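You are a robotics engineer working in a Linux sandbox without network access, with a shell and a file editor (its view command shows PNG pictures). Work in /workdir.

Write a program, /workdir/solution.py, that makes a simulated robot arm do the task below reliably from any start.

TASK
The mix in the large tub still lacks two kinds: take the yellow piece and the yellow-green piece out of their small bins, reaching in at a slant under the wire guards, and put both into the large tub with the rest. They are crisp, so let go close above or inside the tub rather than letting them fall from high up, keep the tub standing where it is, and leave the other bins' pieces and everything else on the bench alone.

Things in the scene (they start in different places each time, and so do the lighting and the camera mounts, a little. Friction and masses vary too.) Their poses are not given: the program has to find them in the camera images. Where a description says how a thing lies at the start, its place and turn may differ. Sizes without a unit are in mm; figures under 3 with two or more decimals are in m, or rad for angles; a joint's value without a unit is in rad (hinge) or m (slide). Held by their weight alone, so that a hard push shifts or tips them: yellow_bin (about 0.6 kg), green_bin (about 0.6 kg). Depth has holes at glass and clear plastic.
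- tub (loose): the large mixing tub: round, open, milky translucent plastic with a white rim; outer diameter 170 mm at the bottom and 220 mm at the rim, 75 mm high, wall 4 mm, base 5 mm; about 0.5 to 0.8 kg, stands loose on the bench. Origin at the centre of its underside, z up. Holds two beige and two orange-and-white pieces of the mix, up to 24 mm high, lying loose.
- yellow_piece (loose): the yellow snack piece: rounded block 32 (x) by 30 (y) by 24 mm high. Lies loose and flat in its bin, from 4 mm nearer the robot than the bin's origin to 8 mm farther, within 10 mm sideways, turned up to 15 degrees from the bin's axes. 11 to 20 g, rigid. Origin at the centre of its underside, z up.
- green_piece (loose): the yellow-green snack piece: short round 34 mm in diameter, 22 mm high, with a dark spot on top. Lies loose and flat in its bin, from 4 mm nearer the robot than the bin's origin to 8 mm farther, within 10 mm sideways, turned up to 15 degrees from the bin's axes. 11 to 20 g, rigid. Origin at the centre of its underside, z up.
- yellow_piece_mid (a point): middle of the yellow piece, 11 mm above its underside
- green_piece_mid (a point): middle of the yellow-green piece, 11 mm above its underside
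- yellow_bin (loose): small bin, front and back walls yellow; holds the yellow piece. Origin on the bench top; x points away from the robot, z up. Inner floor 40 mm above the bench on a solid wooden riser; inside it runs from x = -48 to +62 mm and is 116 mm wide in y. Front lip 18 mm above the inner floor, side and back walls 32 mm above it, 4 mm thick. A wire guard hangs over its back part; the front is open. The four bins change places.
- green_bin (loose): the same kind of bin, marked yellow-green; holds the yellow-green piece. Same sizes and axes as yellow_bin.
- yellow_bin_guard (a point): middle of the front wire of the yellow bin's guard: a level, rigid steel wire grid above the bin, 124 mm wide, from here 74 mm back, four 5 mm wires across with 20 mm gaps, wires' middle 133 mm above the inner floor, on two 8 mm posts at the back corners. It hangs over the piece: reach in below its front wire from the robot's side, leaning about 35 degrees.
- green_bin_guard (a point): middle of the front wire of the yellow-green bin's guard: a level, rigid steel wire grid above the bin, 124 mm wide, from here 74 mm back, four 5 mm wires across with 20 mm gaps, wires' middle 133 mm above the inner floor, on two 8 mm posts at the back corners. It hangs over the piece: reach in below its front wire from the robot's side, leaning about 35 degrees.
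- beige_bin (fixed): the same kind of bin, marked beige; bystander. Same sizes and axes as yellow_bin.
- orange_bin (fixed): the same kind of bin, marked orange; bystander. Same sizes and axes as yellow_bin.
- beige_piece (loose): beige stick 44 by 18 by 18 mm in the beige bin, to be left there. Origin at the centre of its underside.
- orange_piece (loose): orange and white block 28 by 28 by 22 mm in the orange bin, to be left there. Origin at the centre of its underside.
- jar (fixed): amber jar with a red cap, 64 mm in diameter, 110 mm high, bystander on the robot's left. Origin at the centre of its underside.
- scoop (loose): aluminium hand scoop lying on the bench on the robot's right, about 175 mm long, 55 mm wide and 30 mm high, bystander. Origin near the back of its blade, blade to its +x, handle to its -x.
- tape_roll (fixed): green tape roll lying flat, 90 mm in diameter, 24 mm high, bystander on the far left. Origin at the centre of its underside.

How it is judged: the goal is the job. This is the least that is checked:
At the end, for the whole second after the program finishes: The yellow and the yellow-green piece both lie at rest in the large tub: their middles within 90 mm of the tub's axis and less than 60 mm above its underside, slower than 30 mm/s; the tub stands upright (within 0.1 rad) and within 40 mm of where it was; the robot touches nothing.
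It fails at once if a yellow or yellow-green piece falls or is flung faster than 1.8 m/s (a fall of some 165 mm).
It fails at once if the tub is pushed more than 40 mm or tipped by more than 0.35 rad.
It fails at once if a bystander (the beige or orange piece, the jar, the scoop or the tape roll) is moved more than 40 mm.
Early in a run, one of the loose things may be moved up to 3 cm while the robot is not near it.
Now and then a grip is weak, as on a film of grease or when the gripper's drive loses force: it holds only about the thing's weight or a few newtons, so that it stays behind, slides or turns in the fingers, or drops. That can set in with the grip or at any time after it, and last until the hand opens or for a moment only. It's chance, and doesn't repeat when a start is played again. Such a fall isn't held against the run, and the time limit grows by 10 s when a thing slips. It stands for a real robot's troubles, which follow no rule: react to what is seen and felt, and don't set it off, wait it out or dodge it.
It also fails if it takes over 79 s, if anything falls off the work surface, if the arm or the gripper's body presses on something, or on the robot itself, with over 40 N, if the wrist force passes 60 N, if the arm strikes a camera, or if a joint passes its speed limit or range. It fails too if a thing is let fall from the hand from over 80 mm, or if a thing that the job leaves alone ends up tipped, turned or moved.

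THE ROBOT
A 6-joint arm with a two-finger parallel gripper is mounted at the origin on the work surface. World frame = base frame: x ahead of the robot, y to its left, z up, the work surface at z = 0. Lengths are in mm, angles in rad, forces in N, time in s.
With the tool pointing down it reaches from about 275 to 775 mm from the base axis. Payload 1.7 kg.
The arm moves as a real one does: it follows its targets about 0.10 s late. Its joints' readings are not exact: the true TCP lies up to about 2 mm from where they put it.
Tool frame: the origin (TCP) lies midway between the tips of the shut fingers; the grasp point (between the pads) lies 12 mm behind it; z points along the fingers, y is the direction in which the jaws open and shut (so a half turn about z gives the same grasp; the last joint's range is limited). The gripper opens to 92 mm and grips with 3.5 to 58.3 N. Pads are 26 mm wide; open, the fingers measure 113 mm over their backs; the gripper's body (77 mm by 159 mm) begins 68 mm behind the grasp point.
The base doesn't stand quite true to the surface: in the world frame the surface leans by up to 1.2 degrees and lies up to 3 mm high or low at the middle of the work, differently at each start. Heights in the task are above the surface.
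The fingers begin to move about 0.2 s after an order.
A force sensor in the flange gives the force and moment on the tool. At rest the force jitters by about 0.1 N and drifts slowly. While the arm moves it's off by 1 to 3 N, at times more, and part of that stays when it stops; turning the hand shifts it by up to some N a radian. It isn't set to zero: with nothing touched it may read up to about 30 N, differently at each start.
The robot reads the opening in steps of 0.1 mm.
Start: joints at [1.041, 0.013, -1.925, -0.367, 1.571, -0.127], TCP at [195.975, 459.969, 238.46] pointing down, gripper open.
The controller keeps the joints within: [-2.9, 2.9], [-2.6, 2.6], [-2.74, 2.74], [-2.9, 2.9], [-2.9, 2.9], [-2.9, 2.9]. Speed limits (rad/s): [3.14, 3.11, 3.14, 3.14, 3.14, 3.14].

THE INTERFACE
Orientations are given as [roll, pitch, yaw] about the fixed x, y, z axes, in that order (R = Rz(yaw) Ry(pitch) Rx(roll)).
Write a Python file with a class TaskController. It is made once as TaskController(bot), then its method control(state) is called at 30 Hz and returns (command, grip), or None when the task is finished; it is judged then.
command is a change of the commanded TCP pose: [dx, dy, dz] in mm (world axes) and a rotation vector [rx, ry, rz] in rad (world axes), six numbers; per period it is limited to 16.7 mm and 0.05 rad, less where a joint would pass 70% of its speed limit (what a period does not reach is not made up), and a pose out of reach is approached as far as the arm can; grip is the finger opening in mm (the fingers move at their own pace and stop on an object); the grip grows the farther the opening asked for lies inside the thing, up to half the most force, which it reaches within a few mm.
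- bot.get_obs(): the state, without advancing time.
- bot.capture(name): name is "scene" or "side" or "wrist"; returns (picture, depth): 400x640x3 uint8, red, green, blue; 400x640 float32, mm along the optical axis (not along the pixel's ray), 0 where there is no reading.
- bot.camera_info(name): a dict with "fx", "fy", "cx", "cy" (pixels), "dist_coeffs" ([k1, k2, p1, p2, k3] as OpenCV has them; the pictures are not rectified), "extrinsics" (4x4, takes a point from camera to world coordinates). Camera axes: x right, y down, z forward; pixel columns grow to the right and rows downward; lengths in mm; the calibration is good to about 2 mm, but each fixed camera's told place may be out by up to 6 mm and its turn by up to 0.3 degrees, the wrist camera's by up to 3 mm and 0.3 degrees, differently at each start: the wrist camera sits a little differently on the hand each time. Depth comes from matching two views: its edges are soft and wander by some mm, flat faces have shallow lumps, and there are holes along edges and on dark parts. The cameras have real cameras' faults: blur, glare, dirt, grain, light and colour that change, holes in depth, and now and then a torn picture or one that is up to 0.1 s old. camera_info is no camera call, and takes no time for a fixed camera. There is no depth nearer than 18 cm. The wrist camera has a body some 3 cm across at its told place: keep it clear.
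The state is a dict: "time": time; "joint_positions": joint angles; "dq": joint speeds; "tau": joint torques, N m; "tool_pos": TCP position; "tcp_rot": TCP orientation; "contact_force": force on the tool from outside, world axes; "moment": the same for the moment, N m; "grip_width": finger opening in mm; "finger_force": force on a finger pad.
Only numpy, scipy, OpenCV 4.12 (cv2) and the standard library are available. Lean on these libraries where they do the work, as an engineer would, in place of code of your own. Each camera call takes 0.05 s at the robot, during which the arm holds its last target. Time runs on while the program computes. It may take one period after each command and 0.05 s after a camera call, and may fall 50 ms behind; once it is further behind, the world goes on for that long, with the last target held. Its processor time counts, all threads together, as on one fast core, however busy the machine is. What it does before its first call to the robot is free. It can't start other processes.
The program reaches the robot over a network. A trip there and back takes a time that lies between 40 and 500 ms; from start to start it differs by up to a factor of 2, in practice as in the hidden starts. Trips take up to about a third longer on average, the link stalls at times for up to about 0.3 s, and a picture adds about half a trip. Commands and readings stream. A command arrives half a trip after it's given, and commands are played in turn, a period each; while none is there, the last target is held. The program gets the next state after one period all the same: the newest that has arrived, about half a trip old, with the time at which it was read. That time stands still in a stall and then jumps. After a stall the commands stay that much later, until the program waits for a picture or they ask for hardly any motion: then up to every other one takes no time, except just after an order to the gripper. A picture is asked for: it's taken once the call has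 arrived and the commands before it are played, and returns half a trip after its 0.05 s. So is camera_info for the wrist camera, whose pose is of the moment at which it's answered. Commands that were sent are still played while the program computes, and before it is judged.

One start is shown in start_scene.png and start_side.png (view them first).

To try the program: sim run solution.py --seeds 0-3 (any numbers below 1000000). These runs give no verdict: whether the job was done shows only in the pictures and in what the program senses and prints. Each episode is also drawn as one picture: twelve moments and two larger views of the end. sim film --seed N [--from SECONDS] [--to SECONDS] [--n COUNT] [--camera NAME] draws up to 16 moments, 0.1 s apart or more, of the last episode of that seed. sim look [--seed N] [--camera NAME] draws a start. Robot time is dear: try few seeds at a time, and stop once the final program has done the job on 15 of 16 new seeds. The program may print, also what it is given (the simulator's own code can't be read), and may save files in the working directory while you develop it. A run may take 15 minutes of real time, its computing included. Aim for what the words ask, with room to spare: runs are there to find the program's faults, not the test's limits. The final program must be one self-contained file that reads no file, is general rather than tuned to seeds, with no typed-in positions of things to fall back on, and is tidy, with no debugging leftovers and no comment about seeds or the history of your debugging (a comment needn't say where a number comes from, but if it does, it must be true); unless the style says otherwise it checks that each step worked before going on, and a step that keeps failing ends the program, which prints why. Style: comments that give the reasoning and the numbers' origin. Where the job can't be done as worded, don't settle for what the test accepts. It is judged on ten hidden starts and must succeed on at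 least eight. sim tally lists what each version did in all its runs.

View /workdir/start_scene.png

View /workdir/start_side.png

```bash
cd /workdir; ls -la; sim --help; sim run --help; sim film --help; sim look --help; python3 -c "import numpy, scipy, cv2; print(numpy.__version__, scipy.__version__, cv2.__version__)"; nproc
```

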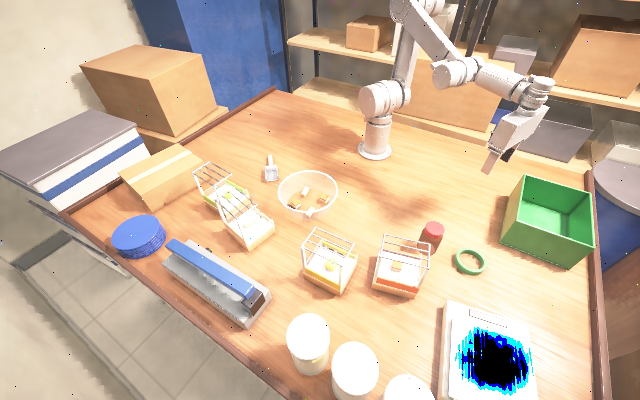

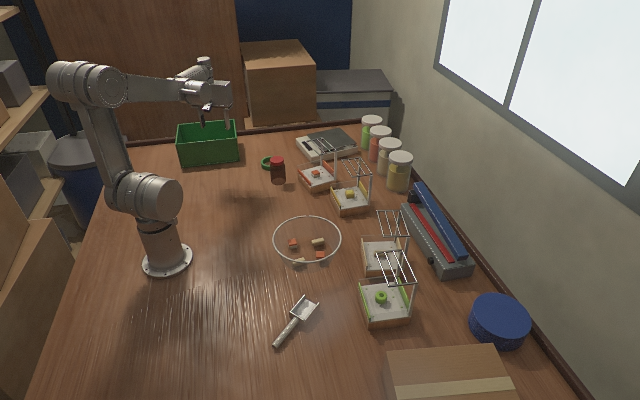

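```text
total 680
drwxr-xr-x  3 agent agent   4096 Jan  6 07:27 .
drwxr-xr-x 23 root  root    4096 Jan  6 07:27 ..
drwxr-xr-x  2 agent agent   4096 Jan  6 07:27 pics
-rw-r--r--  1 agent agent 338390 Jan  1  1970 start_scene.png
-rw-r--r--  1 agent agent 342603 Jan  1  1970 start_side.png
usage: sim [-h] {run,look,film,tally} ...

positional arguments:
  {run,look,film,tally}

options:
  -h, --help            show this help message and exit
usage: sim run [-h] [--seeds SEEDS] [--film] program

positional arguments:
  program

options:
  -h, --help     show this help message and exit
  --seeds SEEDS
  --film
usage: sim film [-h] [--seed SEED] [--from START] [--to STOP] [--n N]
                [--camera CAMERA]

options:
  -h, --help       show this help message and exit
  --seed SEED
  --from START
  --to STOP
  --n N
  --camera CAMERA
usage: sim look [-h] [--seed SEED] [--camera CAMERA]

options:
  -h, --help       show this help message and exit
  --seed SEED
  --camera CAMERA
2.3.5 1.16.1 4.12.0
4
```

```bash
cd /workdir; mkdir -p data; cat > probe.py <<'E'
import numpy as np, pickle, time, os
class TaskController:
    def __init__(s, bot):
        s.bot=bot; s.n=0
    def control(s, st):
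        if s.n==0:
            print(st)
            out={}
            for c in ("scene","side","wrist"):
                t=s.bot.get_obs()['time']
                im,d=s.bot.capture(c); ci=s.bot.camera_info(c)
                print(c,ci,t,s.bot.get_obs()['time'])
                out[c]=(im,d,ci)
            out['st']=st
            k=len(os.listdir('data'))
            pickle.dump(out,open('data/p%d_%d.pkl'%(k,os.getpid()),'wb'))
        s.n+=1
        if s.n>3: return None
        return np.zeros(6),92
E
sim run probe.py --seeds 0-1; ls data pics; sim look --seed 2; sim look --seed 3 --camera side; sim look --seed 3 --camera wrist; sim tally
```

```text
seed 0: ran (2.02 s)
  peaks (forces smoothed over 0.04 s; joint_speed as a share of its limit): {'wrist_N': 0.03, 'joint_speed': 0.0}
  printed:
    {'time': 0.0, 'joint_positions': array([ 1.04119774,  0.0132972 , -1.92599841, -0.36719906,  1.57080171,
           -0.12681002]), 'dq': array([ 0.00080596, -0.00031298, -0.00176135, -0.00018811, -0.00108694,
           -0.00023019]), 'tau': array([-6.00581939e-03, -1.33777096e+01,  1.54776377e+01, -3.21192398e+00,
           -1.64124588e-02,  1.85260047e-02]), 'tool_pos': array([195.85261131, 459.75840885, 237.95822083]), 'tcp_rot': array([-3.14142287e+00,  1.28910315e-03,  1.16800786e+00]), 'contact_force': array([  9.75441304,  18.37444651, -30.75336878]), 'moment': array([ 0.44053863, -0.56416079, -0.19644904]), 'finger_force': 0.0, 'grip_width': 91.94999999999999}
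    scene {'fx': 275.22222222222223, 'fy': 275.22222222222223, 'cx': 319.5, 'cy': 199.5, 'dist_coeffs': array([-0.0033,  0.0014,  0.    ,  0.    ,  0.    ]), 'extrinsics': array([[-5.54458651e-01,  6.21866398e-01, -5.53044110e-01,
             1.02159092e+03],
           [ 8.32030262e-01,  4.28086527e-01, -3.52799616e-01,
             3.70753243e+02],
           [ 1.73565059e-02, -6.55762235e-01, -7.54767940e-01,
             8.02352110e+02],
           [ 0.00000000e+00,  0.00000000e+00,  0.00000000e+00,
             1.00000000e+00]])} 0.0 0.125
    side {'fx': 385.01666666666665, 'fy': 385.1333333333334, 'cx': 322.5444444444445, 'cy': 201.2722222222222, 'dist_coeffs': array([ 5.900e-03, -4.444e-02, -1.500e-04, -7.000e-05,  3.001e-02]), 'extrinsics': array([[ 9.70277331e-01, -1.39162465e-01,  1.97979062e-01,
             2.72855015e+02],
           [-2.41969786e-01, -5.69873371e-01,  7.85299283e-01,
            -1.00323232e+03],
           [ 3.53881206e-03, -8.09863043e-01, -5.86608326e-01,
             9.01004935e+02],
           [ 0.00000000e+00,  0.00000000e+00,  0.00000000e+00,
             1.00000000e+00]])} 0.125 0.2667
    wrist {'fx': 359.67777777777775, 'fy': 360.9666666666667, 'cx': 319.5, 'cy': 199.5, 'dist_coeffs': array([-0.06029,  0.06   ,  0.     ,  0.     ,  0.     ]), 'extrinsics': array([[ 9.20034666e-01, -3.77986587e-01, -1.03258669e-01,
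             2.02153871e+02],
           [-3.91836225e-01, -8.86997731e-01, -2.44334602e-01,
             5.39401506e+02],
           [ 7.64997431e-04,  2.65256791e-01, -9.64177499e-01,
             3.99741552e+02],
           [ 0.00000000e+00,  0.00000000e+00,  0.00000000e+00,
             1.00000000e+00]])} 0.2667 0.5333
seed 1: ran (1.98 s)
  peaks (forces smoothed over 0.04 s; joint_speed as a share of its limit): {'wrist_N': 0.02, 'joint_speed': 0.0}
  printed:
    {'time': 0.0, 'joint_positions': array([ 1.04120942,  0.01329277, -1.926017  , -0.367207  ,  1.57080481,
           -0.12679772]), 'dq': array([-0.00028974,  0.00027857, -0.0012317 , -0.000792  ,  0.00189935,
            0.00144284]), 'tau': array([ -0.18439818, -13.13528286,  13.18110862,  -3.2174696 ,
             0.02840497,   0.04308391]), 'tool_pos': array([195.8444209 , 459.75725837, 237.95286143]), 'tcp_rot': array([-3.14141903e+00,  1.29488444e-03,  1.16800725e+00]), 'contact_force': array([  2.63306087, -17.78322165,  -7.93735777]), 'moment': array([-0.18452928,  0.0766649 , -0.21996984]), 'finger_force': 0.0, 'grip_width': 91.94999999999999}
    scene {'fx': 275.22222222222223, 'fy': 275.22222222222223, 'cx': 319.5, 'cy': 199.5, 'dist_coeffs': array([-0.0033,  0.0014,  0.    ,  0.    ,  0.    ]), 'extrinsics': array([[-5.14652176e-01,  6.24169404e-01, -5.87831347e-01,
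             1.03656748e+03],
           [ 8.57283781e-01,  3.85848126e-01, -3.40860298e-01,
             3.59075946e+02],
           [ 1.40590542e-02, -6.79362774e-01, -7.33667884e-01,
             7.49006234e+02],
           [ 0.00000000e+00,  0.00000000e+00,  0.00000000e+00,
             1.00000000e+00]])} 0.0 0.125
    side {'fx': 385.01666666666665, 'fy': 385.1333333333334, 'cx': 322.5444444444445, 'cy': 201.2722222222222, 'dist_coeffs': array([ 5.900e-03, -4.444e-02, -1.500e-04, -7.000e-05,  3.001e-02]), 'extrinsics': array([[ 9.64075355e-01, -1.89530134e-01,  1.86110285e-01,
             2.87465162e+02],
           [-2.62845229e-01, -5.79506000e-01,  7.71417644e-01,
            -9.77793305e+02],
           [-3.83548630e-02, -7.92622940e-01, -6.08504544e-01,
             9.29377083e+02],
           [ 0.00000000e+00,  0.00000000e+00,  0.00000000e+00,
             1.00000000e+00]])} 0.125 0.275
    wrist {'fx': 359.67777777777775, 'fy': 360.9666666666667, 'cx': 319.5, 'cy': 199.5, 'dist_coeffs': array([-0.06029,  0.06   ,  0.     ,  0.     ,  0.     ]), 'extrinsics': array([[ 9.20037552e-01, -3.77912420e-01, -1.03504130e-01,
             2.02103317e+02],
           [-3.91829571e-01, -8.86884783e-01, -2.44754915e-01,
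             5.39323907e+02],
           [ 6.99684531e-04,  2.65739691e-01, -9.64044567e-01,
             3.99459311e+02],
           [ 0.00000000e+00,  0.00000000e+00,  0.00000000e+00,
             1.00000000e+00]])} 0.275 0.5
seed 0 drawn, picture: /workdir/pics/film_2_0.png
seed 1 drawn, picture: /workdir/pics/film_2_1.png
2 run
data:
p0_877.pkl
p1_876.pkl

pics:
film_2_0.png
film_2_1.png
picture: /workdir/pics/look_1.png
picture: /workdir/pics/look_2.png
picture: /workdir/pics/look_3.png
version 1, probe.py: 2 runs, on seeds 0-1; peak wrist force 0 N, highest fall 0 mm, largest shift of a thing to be left alone 0 mm
The program as it stands hasn't run.
```

```bash
cd /workdir; cat > v.py <<'E'
import pickle,sys,cv2,numpy as np
def cloud(d,ci):
    K=np.array([[ci['fx'],0,ci['cx']],[0,ci['fy'],ci['cy']],[0,0,1]])
    u,v=np.meshgrid(np.arange(640),np.arange(400))
    n=cv2.undistortPoints(np.stack([u,v],-1).reshape(-1,1,2).astype(np.float32),K,np.array(ci['dist_coeffs'])).reshape(400,640,2)
    P=np.dstack([n*d[...,None],d]); T=ci['extrinsics']
    return P@T[:3,:3].T+T[:3,3]
def hm(d,ci,lo=-10,hi=200):
    z=cloud(d,ci)[...,2]
    c=cv2.applyColorMap(np.clip((z-lo)/(hi-lo)*255,0,255).astype(np.uint8),cv2.COLORMAP_TURBO); c[d==0]=0
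    return c
if __name__=='__main__':
    o=pickle.load(open(sys.argv[1],'rb'))
    rows=[np.hstack([o[c][0][...,::-1],hm(o[c][1],o[c][2])]) for c in ("scene","side","wrist")]
    cv2.imwrite(sys.argv[2],cv2.resize(np.vstack(rows),None,fx=1.4,fy=1.4))
E
python3 v.py data/p0_877.pkl a.png;python3 v.py data/p1_876.pkl b.png
```

View /workdir/a.png

View /workdir/b.png

View /workdir/pics/film_2_0.png

View /workdir/pics/look_1.png

View /workdir/pics/look_2.png

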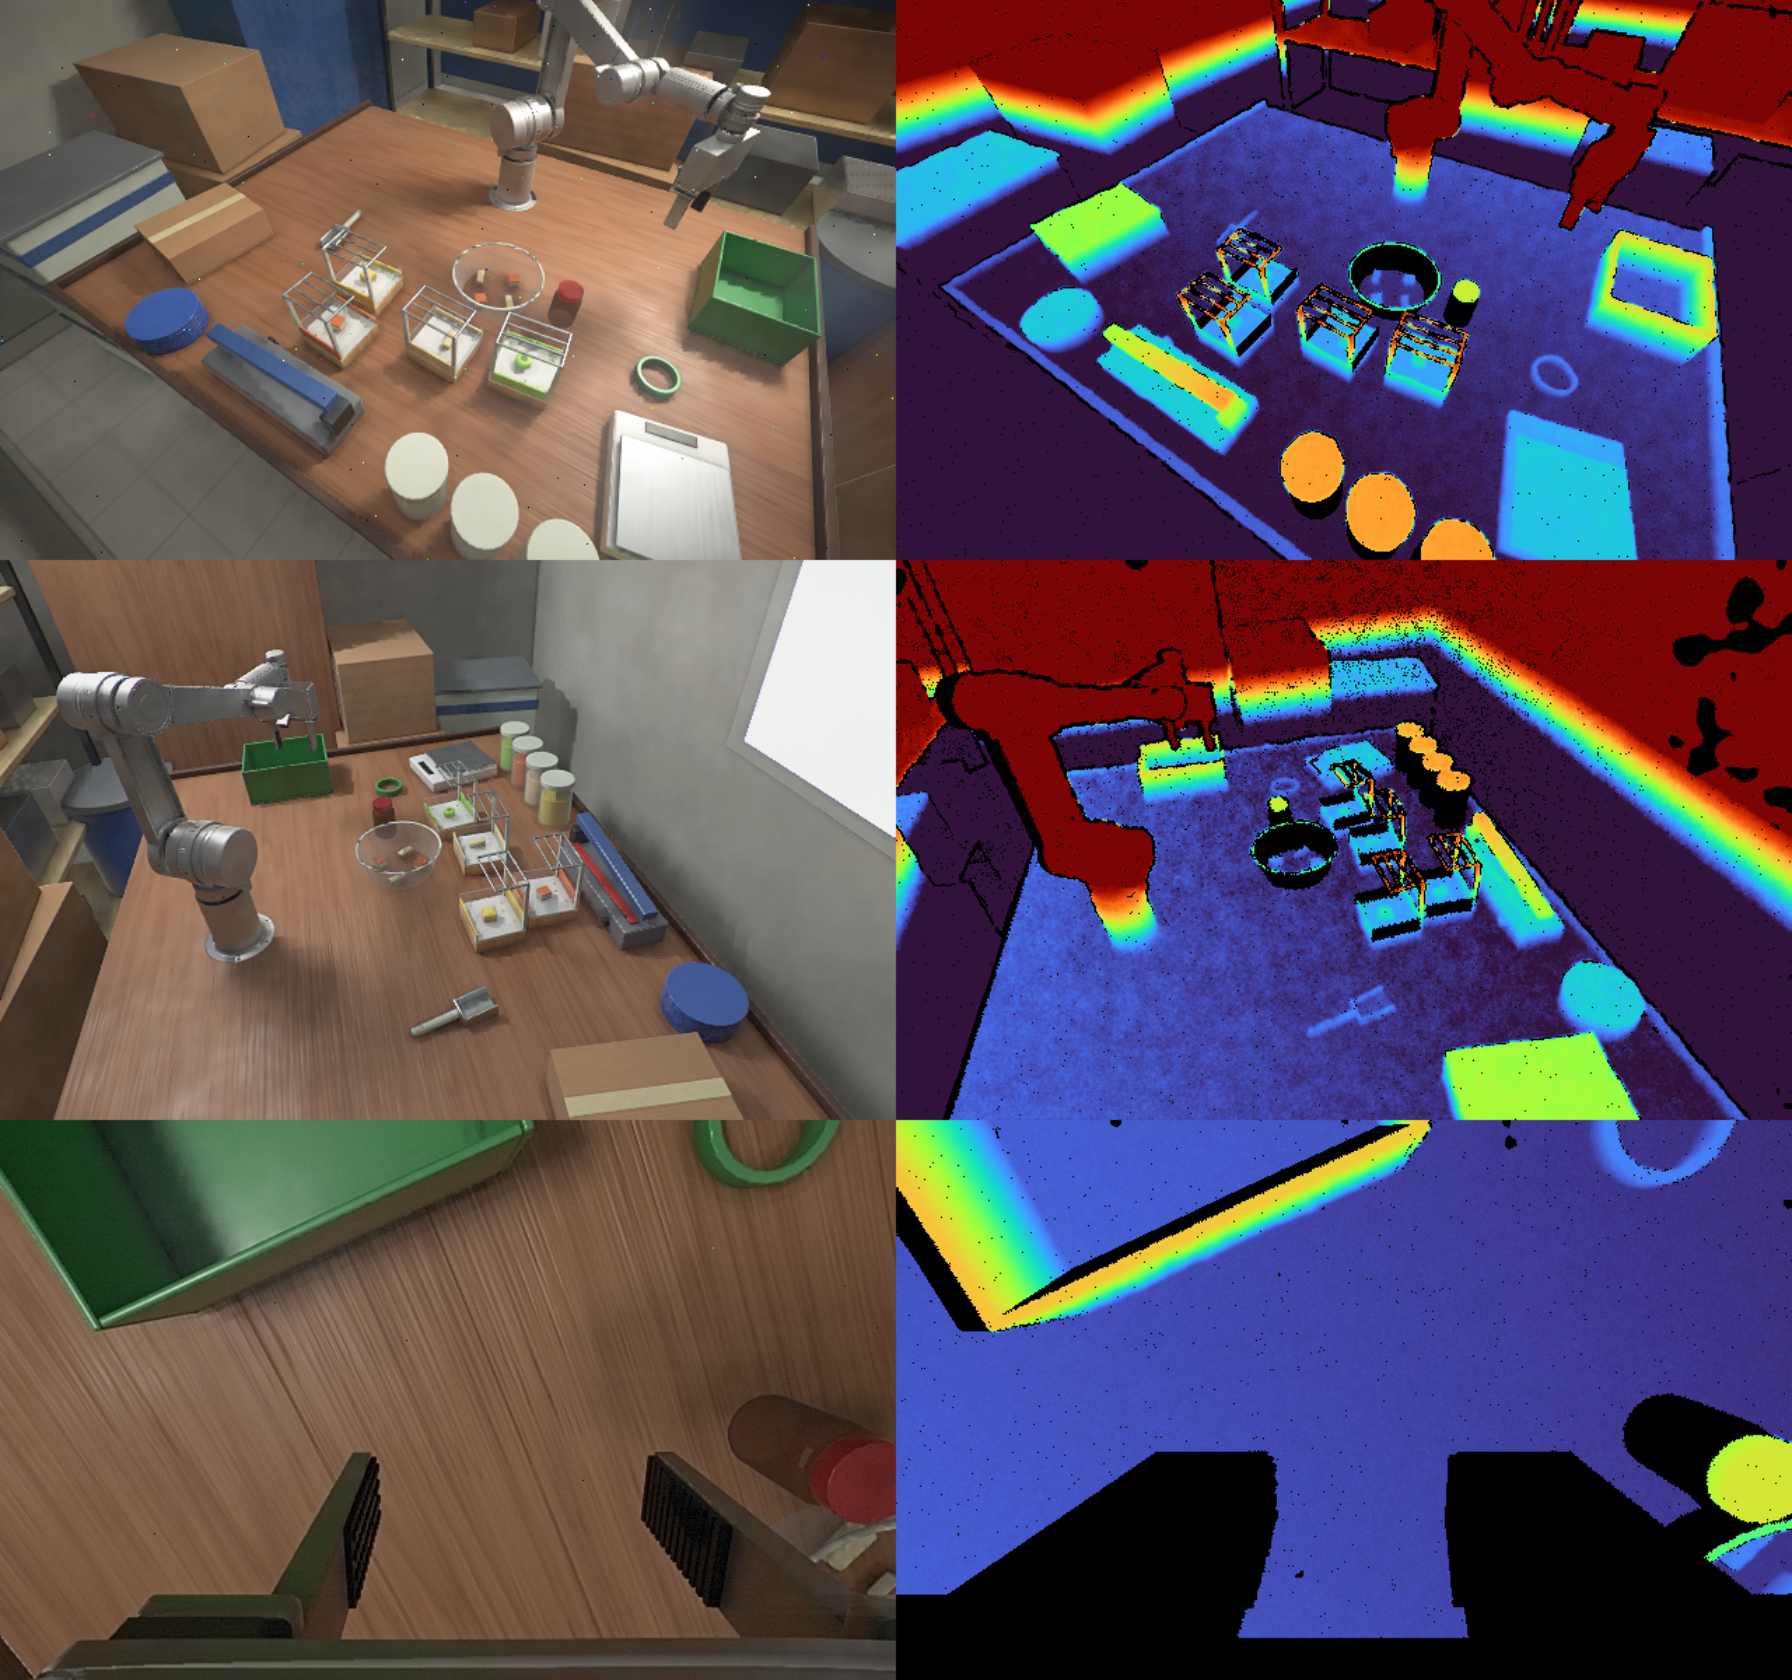

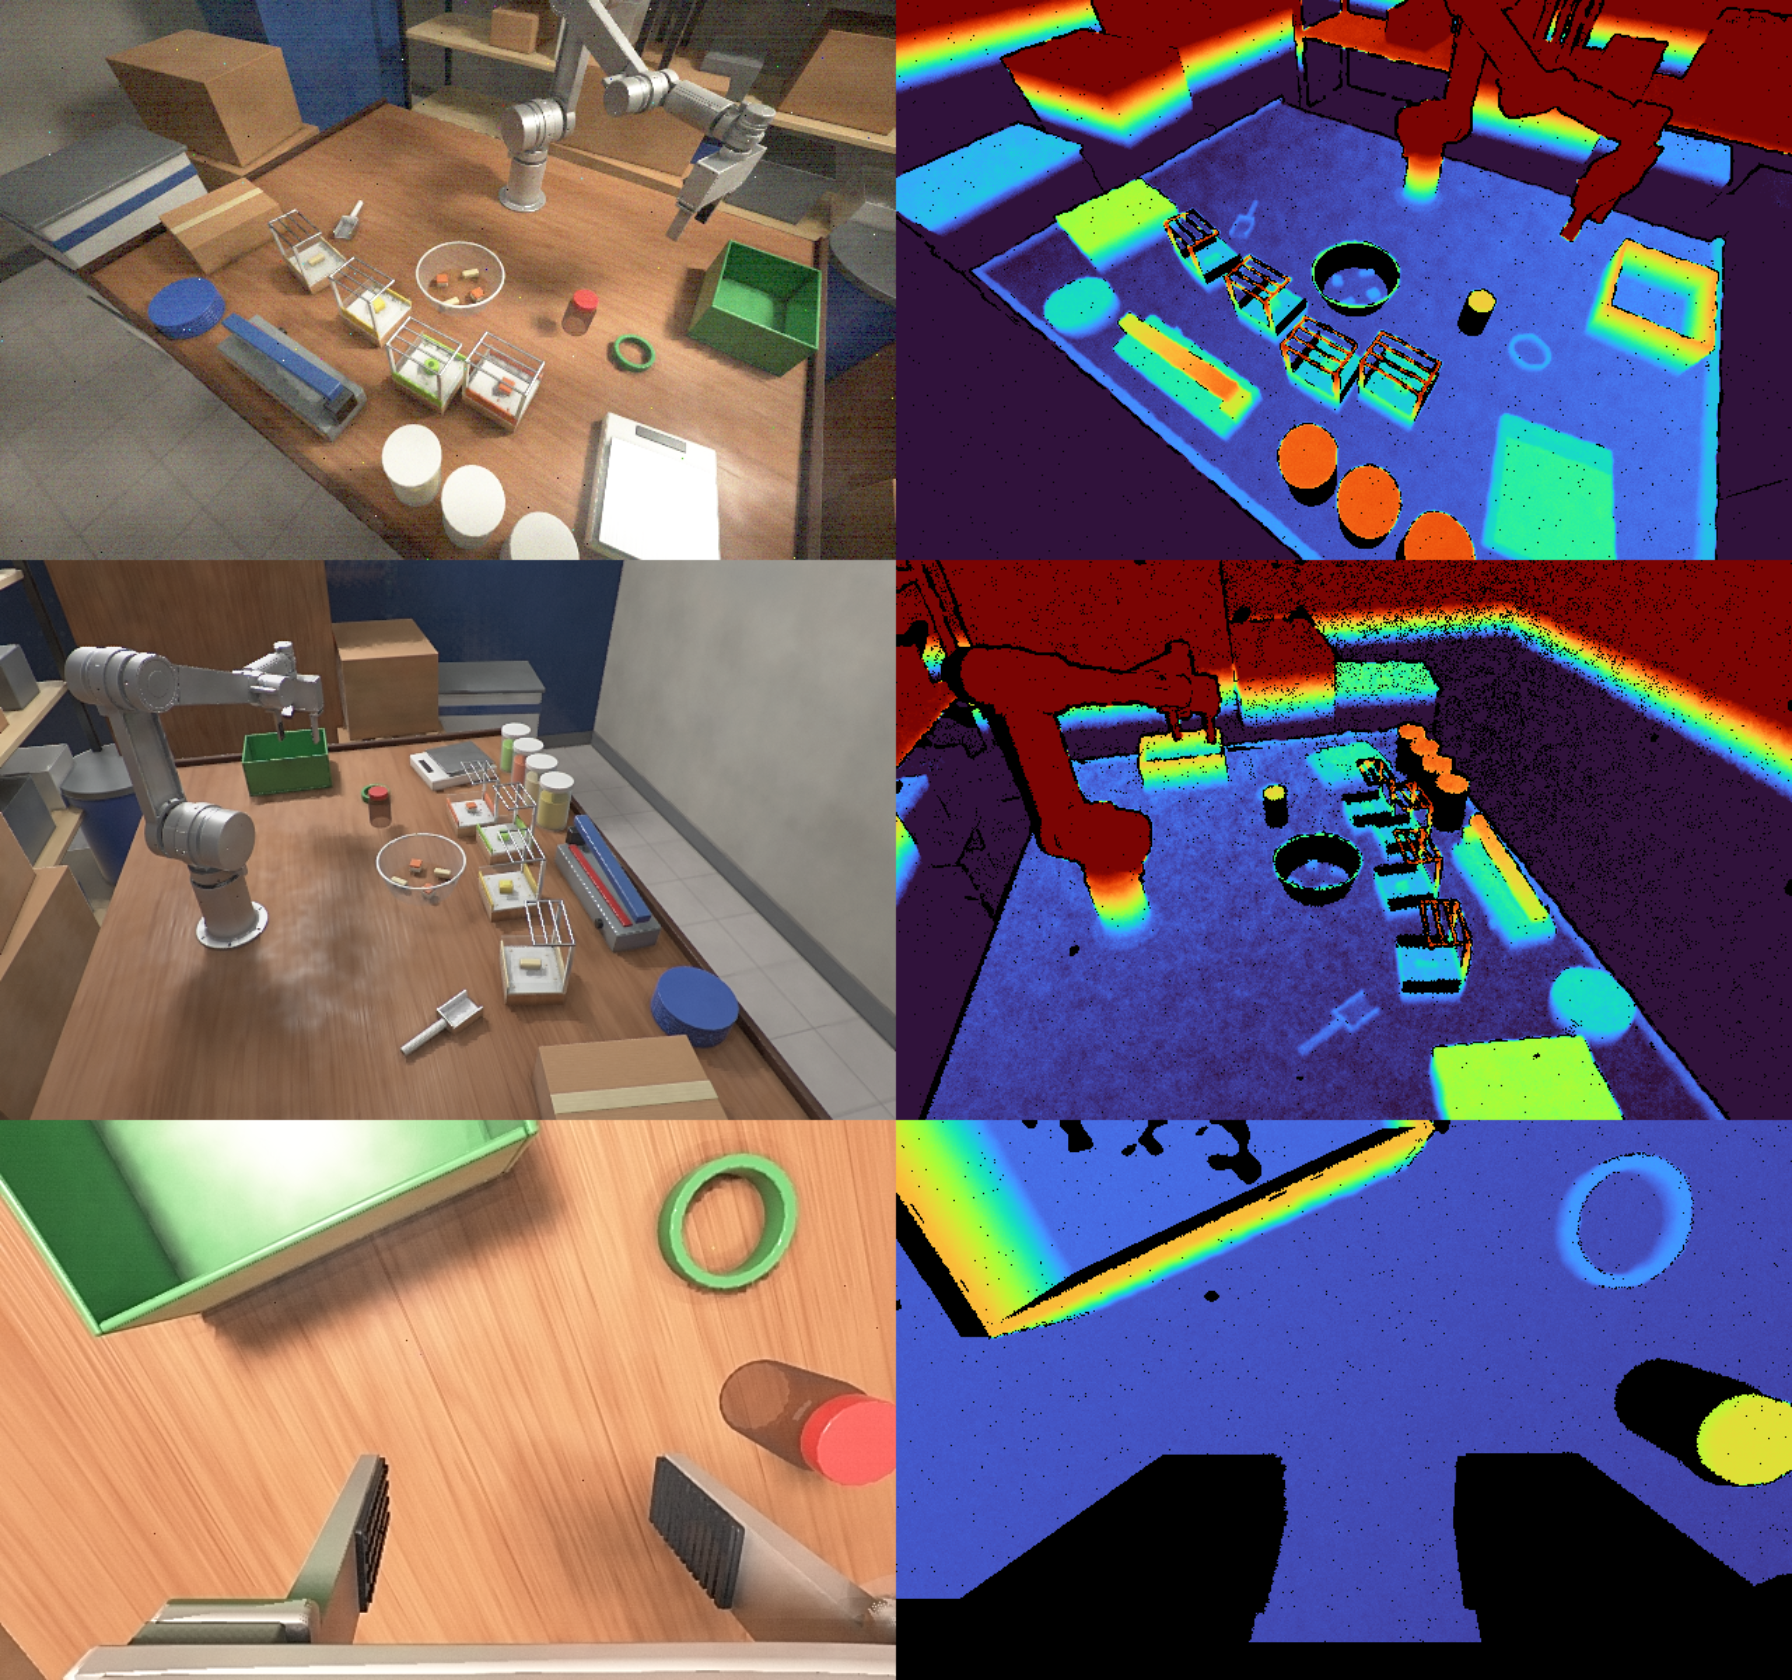

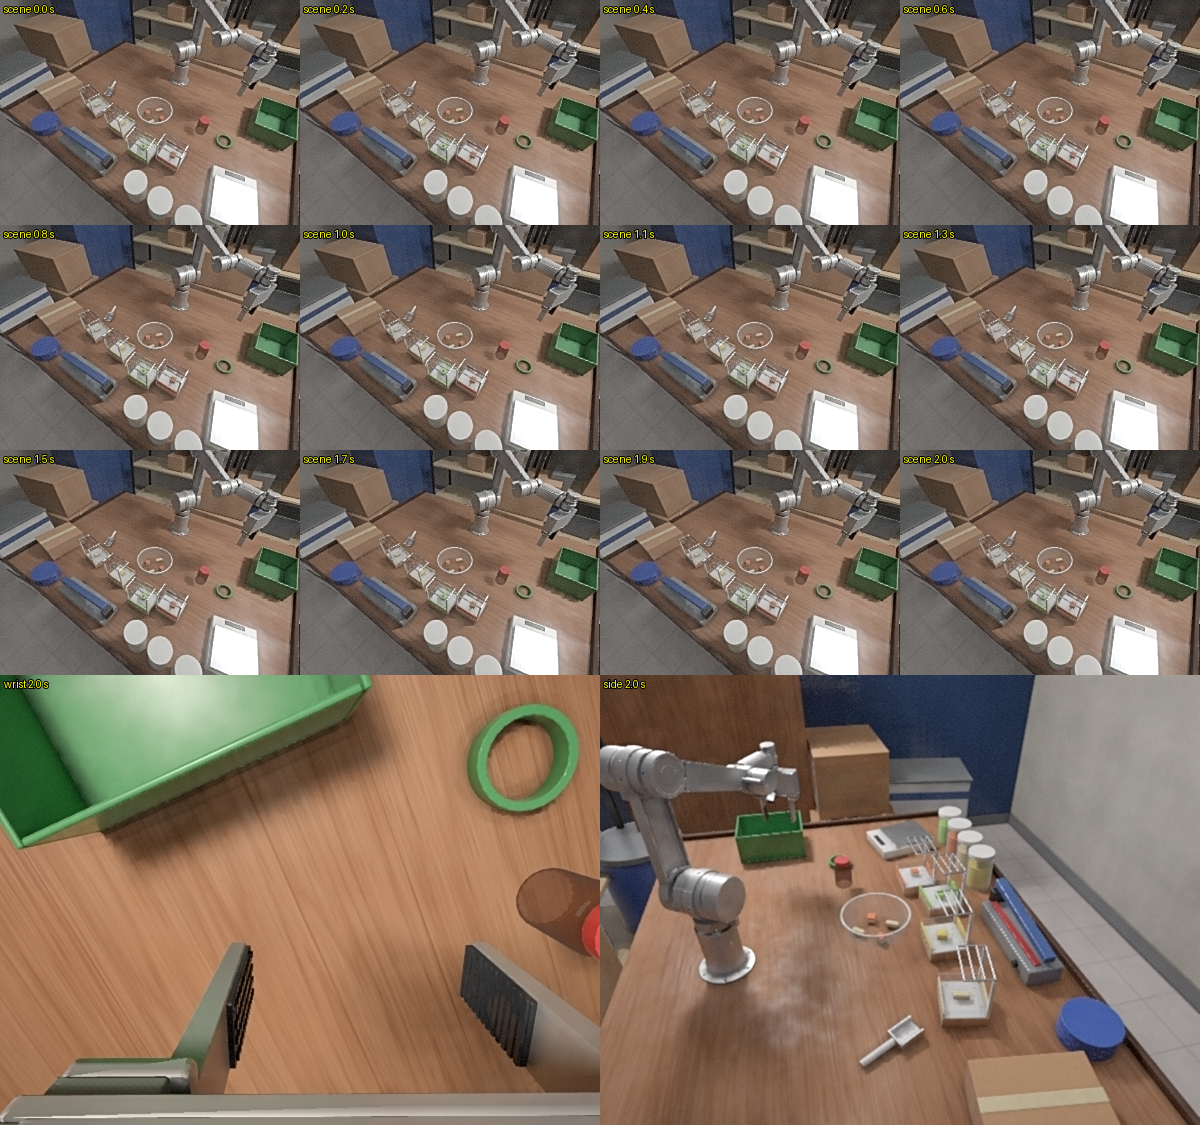

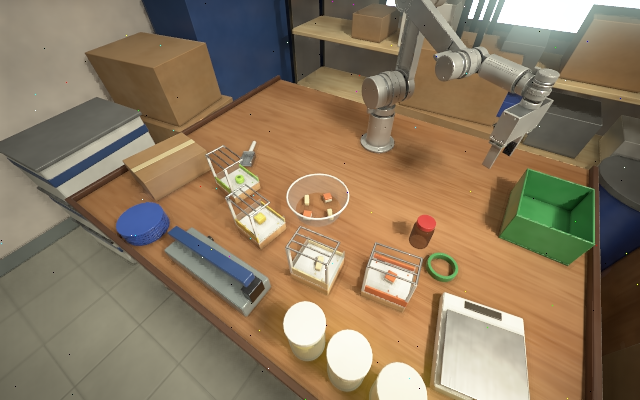

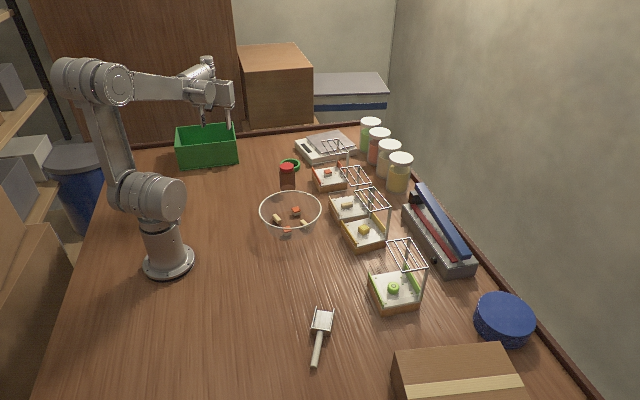

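```bash
cd /workdir; cat > top.py <<'E'
import pickle,sys,cv2,numpy as np
from v import cloud
def top(views,x0=100,x1=900,y0=-550,y1=550,s=1.0,r=1):
    H,W=int((x1-x0)*s),int((y1-y0)*s)
    rgb=np.zeros((H,W,3),np.uint8); zz=np.zeros((H,W,3),np.uint8)
    P=np.vstack([cloud(d,ci)[d>0] for im,d,ci in views]); C=np.vstack([im[d>0] for im,d,ci in views])
    k=(P[:,2]<220)&(P[:,2]>-30); P=P[k];C=C[k]; o=np.argsort(P[:,2]);P=P[o];C=C[o]
    col=cv2.applyColorMap(np.clip((P[:,2]+10)/210*255,0,255).astype(np.uint8)[:,None],cv2.COLORMAP_TURBO)[:,0]
    for a in range(r+1):
      for b in range(r+1):
        i=((x1-P[:,0])*s).astype(int)+a; j=((y1-P[:,1])*s).astype(int)+b
        k=(i>=0)&(i<H)&(j>=0)&(j<W)
        rgb[i[k],j[k]]=C[k][:,::-1]; zz[i[k],j[k]]=col[k]
    for x in range(x0,x1,100): cv2.putText(zz,str(x),(0,int((x1-x)*s)),0,.4,(255,255,255)); cv2.line(zz,(0,int((x1-x)*s)),(W,int((x1-x)*s)),(90,90,90))
    for y in range(-500,y1,100): cv2.putText(zz,str(y),(int((y1-y)*s),10),0,.4,(255,255,255)); cv2.line(zz,(int((y1-y)*s),0),(int((y1-y)*s),H),(90,90,90))
    return rgb,zz
if __name__=='__main__':
    cv2.imwrite('a.png',np.vstack([top([o['scene'],o['side']])[1] for o in [pickle.load(open(f,'rb')) for f in sys.argv[1:]]]))
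E
python3 top.py data/p*.pkl
```

View /workdir/a.png

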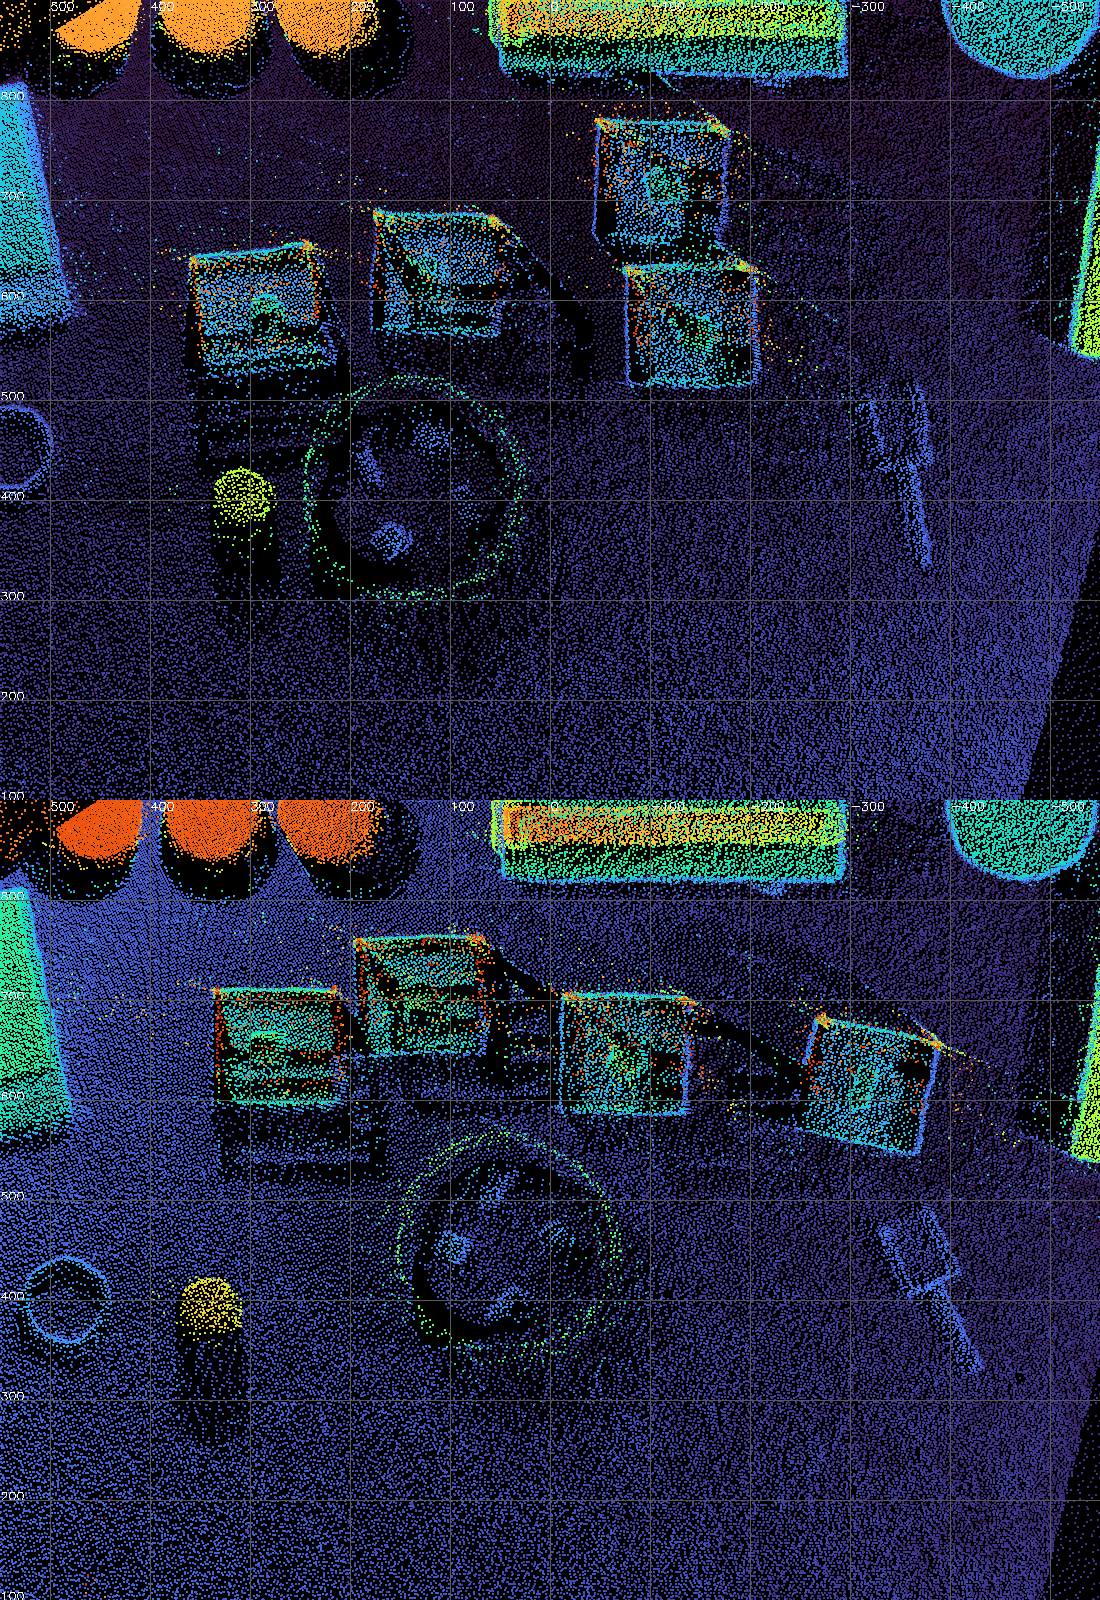

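```bash
cd /workdir; cat > probe2.py <<'E'
import numpy as np, pickle, time, os, cv2
from scipy.spatial.transform import Rotation as Rot
def cloud(d,ci):
    K=np.array([[ci['fx'],0,ci['cx']],[0,ci['fy'],ci['cy']],[0,0,1]])
    u,v=np.meshgrid(np.arange(640),np.arange(400))
    n=cv2.undistortPoints(np.stack([u,v],-1).reshape(-1,1,2).astype(np.float32),K,np.array(ci['dist_coeffs'])).reshape(400,640,2)
    P=np.dstack([n*d[...,None],d]); T=ci['extrinsics']
    return P@T[:3,:3].T+T[:3,3]
def ori(y,l): return Rot.from_euler('xyz',[np.pi,-l,y])
def find_bins(P):
    q=P[(abs(P[:,2])<25)&(P[:,0]>200)&(P[:,0]<800)&(abs(P[:,1])<450)][::10]
    A=np.c_[q[:,:2],np.ones(len(q))]; k=np.ones(len(q),bool)
    for t in (10,6,4,4): c=np.linalg.lstsq(A[k],q[k,2],rcond=None)[0]; k=abs(A@c-q[:,2])<t
    h=P[:,2]-P[:,:2]@c[:2]-c[2]
    def lay(a,b):
        Q=P[(h>a)&(h<b)]; H=np.histogram2d(Q[:,0],Q[:,1],bins=(150,250),range=((300,900),(-500,500)))[0]
        return cv2.dilate((H>0).astype(np.float32),np.ones((2,2)))
    F,G,T=lay(32,76),lay(155,190),lay(-20,12)
    gx,gy=np.meshgrid(np.arange(-25,26)*4.,np.arange(-25,26)*4.,indexing='ij')
    S=[];ys=np.radians(np.arange(-30,31,3))
    for y in ys:
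        x_=gx*np.cos(y)+gy*np.sin(y); y_=-gx*np.sin(y)+gy*np.cos(y)
        f=((x_>-52)&(x_<66)&(abs(y_)<62)).astype(np.float32); g=((x_>-12)&(x_<66)&(abs(y_)<62)).astype(np.float32)
        S.append(np.sqrt(np.maximum(cv2.filter2D(F-T,-1,f/f.sum()),0)*np.maximum(cv2.filter2D(G,-1,g/g.sum()),0)))
    S=np.array(S);out=[]
    for _ in range(5):
        a,i,j=np.unravel_index(S.argmax(),S.shape); out.append((302+4*i,-498+4*j,ys[a],S[a,i,j])); S[:,max(i-25,0):i+26,max(j-25,0):j+26]=0
    return out
class TaskController:
    def __init__(s, bot):
        s.bot=bot; s.g=s.run(); s.grip=60; s.log=[]
    def control(s, st):
        s.st=st
        c=next(s.g,None)
        if c is not None: s.log.append((st,s.p.copy(),s.R.as_rotvec()))
        return None if c is None else (c,s.grip)
    def move(s,p,R,v=350,w=0.9):
        p=np.array(p,float);p0,R0=s.p,s.R; rv=(R*R0.inv()).as_rotvec()
        n=int(30*max(.4,1.57*np.linalg.norm(p-p0)/v,1.57*np.linalg.norm(rv)/w))+1
        for i in range(1,n+1):
            u=.5-.5*np.cos(np.pi*i/n); pn=p0+u*(p-p0); Rn=Rot.from_rotvec(u*rv)*R0
            c=np.r_[pn-s.p,(Rn*s.R.inv()).as_rotvec()]; s.p,s.R=pn,Rn
            yield c
        for i in range(12): yield np.zeros(6)
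        print(round(s.st['time'],2),(s.st['tool_pos']-s.p).round(2),s.st['joint_positions'].round(2),s.st['contact_force'].round(1))
    def cap(s,c):
        im,d=s.bot.capture(c); ci=s.bot.camera_info(c); s.out.append((c,im,d,ci,s.bot.get_obs())); return cloud(d,ci)[d>0]
    def run(s):
        s.p=s.st['tool_pos'].copy(); s.R=Rot.from_euler('xyz',s.st['tcp_rot']); s.out=[]
        B=find_bins(np.vstack([s.cap('scene'),s.cap('side')])); print(np.round(B,2))
        yield from s.move([430,0,350],ori(0,.4)); s.cap('wrist')
        for x,y,a,_ in sorted(B[:4],key=lambda b:b[1]):
            R=ori(a,.61); yield from s.move(np.array([x,y,52])-210*R.as_matrix()[:,2],R); s.cap('wrist')
        s.cap('side'); s.cap('scene')
        s.grip=30
        yield from s.move([400,0,230],ori(0,.2)); s.cap('wrist'); s.cap('side')
        pickle.dump((s.out,s.log),open('data/q_%d.pkl'%(B[0][0]*1000+B[0][1]),'wb'))
E
sim run probe2.py --seeds 2-4; ls data
```

```text
seed 2: ran (14.09 s, 0.07 s of it while the program computed)
  peaks (forces smoothed over 0.04 s; joint_speed as a share of its limit): {'wrist_N': 0.99, 'joint_speed': 0.32}
  printed:
    [[ 5.78e+02 -3.26e+02 -1.60e-01  6.00e-01]
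     [ 6.34e+02  3.42e+02  1.60e-01  5.40e-01]
     [ 6.78e+02 -1.14e+02 -2.10e-01  5.40e-01]
     [ 7.10e+02  1.38e+02  1.00e-01  5.20e-01]
     [ 8.82e+02 -1.80e+01  0.00e+00  2.40e-01]]
    3.11 [-0.13  0.37  0.74] [-0.18 -0.52 -2.26 -0.57  1.64 -0.17] [ -2.3  -7.7 -27. ]
    5.19 [-0.49  0.1  -1.03] [-0.86  0.24 -2.28 -1.43  1.95 -0.6 ] [ -2.   -7.  -26.8]
    6.88 [-0.02  0.14  1.39] [-0.29  0.33 -2.24 -1.61  1.61 -0.06] [ -1.6  -7.4 -26.2]
    8.47 [0.09 0.43 0.28] [ 0.11  0.41 -2.11 -1.56  1.57  0.  ] [ -2.   -7.9 -26.9]
    10.02 [-0.22  0.14  0.47] [ 0.53  0.42 -2.06 -1.49  1.36  0.31] [ -2.1  -8.1 -27.2]
    12.44 [-0.13  0.52 -0.09] [-0.18 -0.42 -2.44 -0.65  1.61 -0.17] [ -1.4  -7.5 -26.8]
seed 3: ran (15.07 s, 0.18 s of it while the program computed)
  peaks (forces smoothed over 0.04 s; joint_speed as a share of its limit): {'wrist_N': 1.45, 'joint_speed': 0.33}
  printed:
    [[ 6.22e+02  3.30e+02  0.00e+00  6.20e-01]
     [ 6.42e+02 -2.98e+02  0.00e+00  5.90e-01]
     [ 6.30e+02  1.02e+02  1.00e-01  5.70e-01]
     [ 6.38e+02 -2.00e+00  1.00e-01  4.80e-01]
     [ 6.46e+02 -1.06e+02  1.00e-01  6.00e-02]]
    3.25 [-0.2   0.38  0.6 ] [-0.18 -0.52 -2.26 -0.57  1.64 -0.17] [ 9.  -1.3  0.4]
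    5.47 [-0.46  0.04 -1.16] [-0.78  0.35 -2.09 -1.32  1.98 -0.68] [ 8.5 -0.9  0.6]
    7.47 [0.28 0.17 2.34] [-0.23  0.2  -2.41 -1.63  1.76 -0.28] [ 8.6 -1.9  0.4]
    8.69 [-0.52  0.57 -0.42] [ 0.03  0.22 -2.41 -1.67  1.61 -0.06] [ 8.7 -0.9  0.5]
    10.49 [ 0.73 -0.33  1.02] [ 0.6   0.4  -2.05 -1.41  1.24  0.51] [ 7.6 -1.7  1.2]
    13.19 [-0.31  0.99 -0.15] [-0.18 -0.42 -2.44 -0.65  1.61 -0.17] [ 8.7 -1.   0. ]
seed 4: ran (13.25 s, 0.14 s of it while the program computed)
  peaks (forces smoothed over 0.04 s; joint_speed as a share of its limit): {'wrist_N': 2.92, 'joint_speed': 0.51}
  printed:
    [[ 7.06e+02  7.00e+01  0.00e+00  6.70e-01]
     [ 6.14e+02  2.94e+02  0.00e+00  5.70e-01]
     [ 7.10e+02 -9.80e+01 -1.00e-01  5.30e-01]
     [ 5.30e+02 -1.70e+02 -1.00e-01  5.30e-01]
     [ 8.14e+02 -8.60e+01  5.20e-01  4.00e-02]]
    3.2 [-0.16  0.37  0.67] [-0.18 -0.52 -2.26 -0.57  1.64 -0.17] [-22.    1.   -7.6]
    4.74 [ 1.07 -0.32  0.24] [-0.67 -0.07 -2.67 -1.55  1.88 -0.48] [-21.3   1.7  -7. ]
    6.27 [-0.12 -0.69  1.35] [-0.29  0.39 -2.14 -1.56  1.68 -0.15] [-21.3   1.   -7.8]
    7.58 [-0.28  1.16  0.22] [ 0.02  0.38 -2.16 -1.58  1.56  0.01] [-21.8   1.2  -8.5]
    9.28 [ 0.29 -0.58  0.38] [ 0.54  0.34 -2.16 -1.47  1.27  0.46] [-21.6   0.9  -7.9]
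    11.57 [-0.2   1.05 -0.36] [-0.18 -0.41 -2.44 -0.65  1.61 -0.17] [-21.8   1.7  -6.9]
seed 2 drawn, picture: /workdir/pics/film_5_2.png
seed 3 drawn, picture: /workdir/pics/film_5_3.png
seed 4 drawn, picture: /workdir/pics/film_5_4.png
3 run
p0_877.pkl
p1_876.pkl
q_577674.pkl
q_622330.pkl
q_706070.pkl
```

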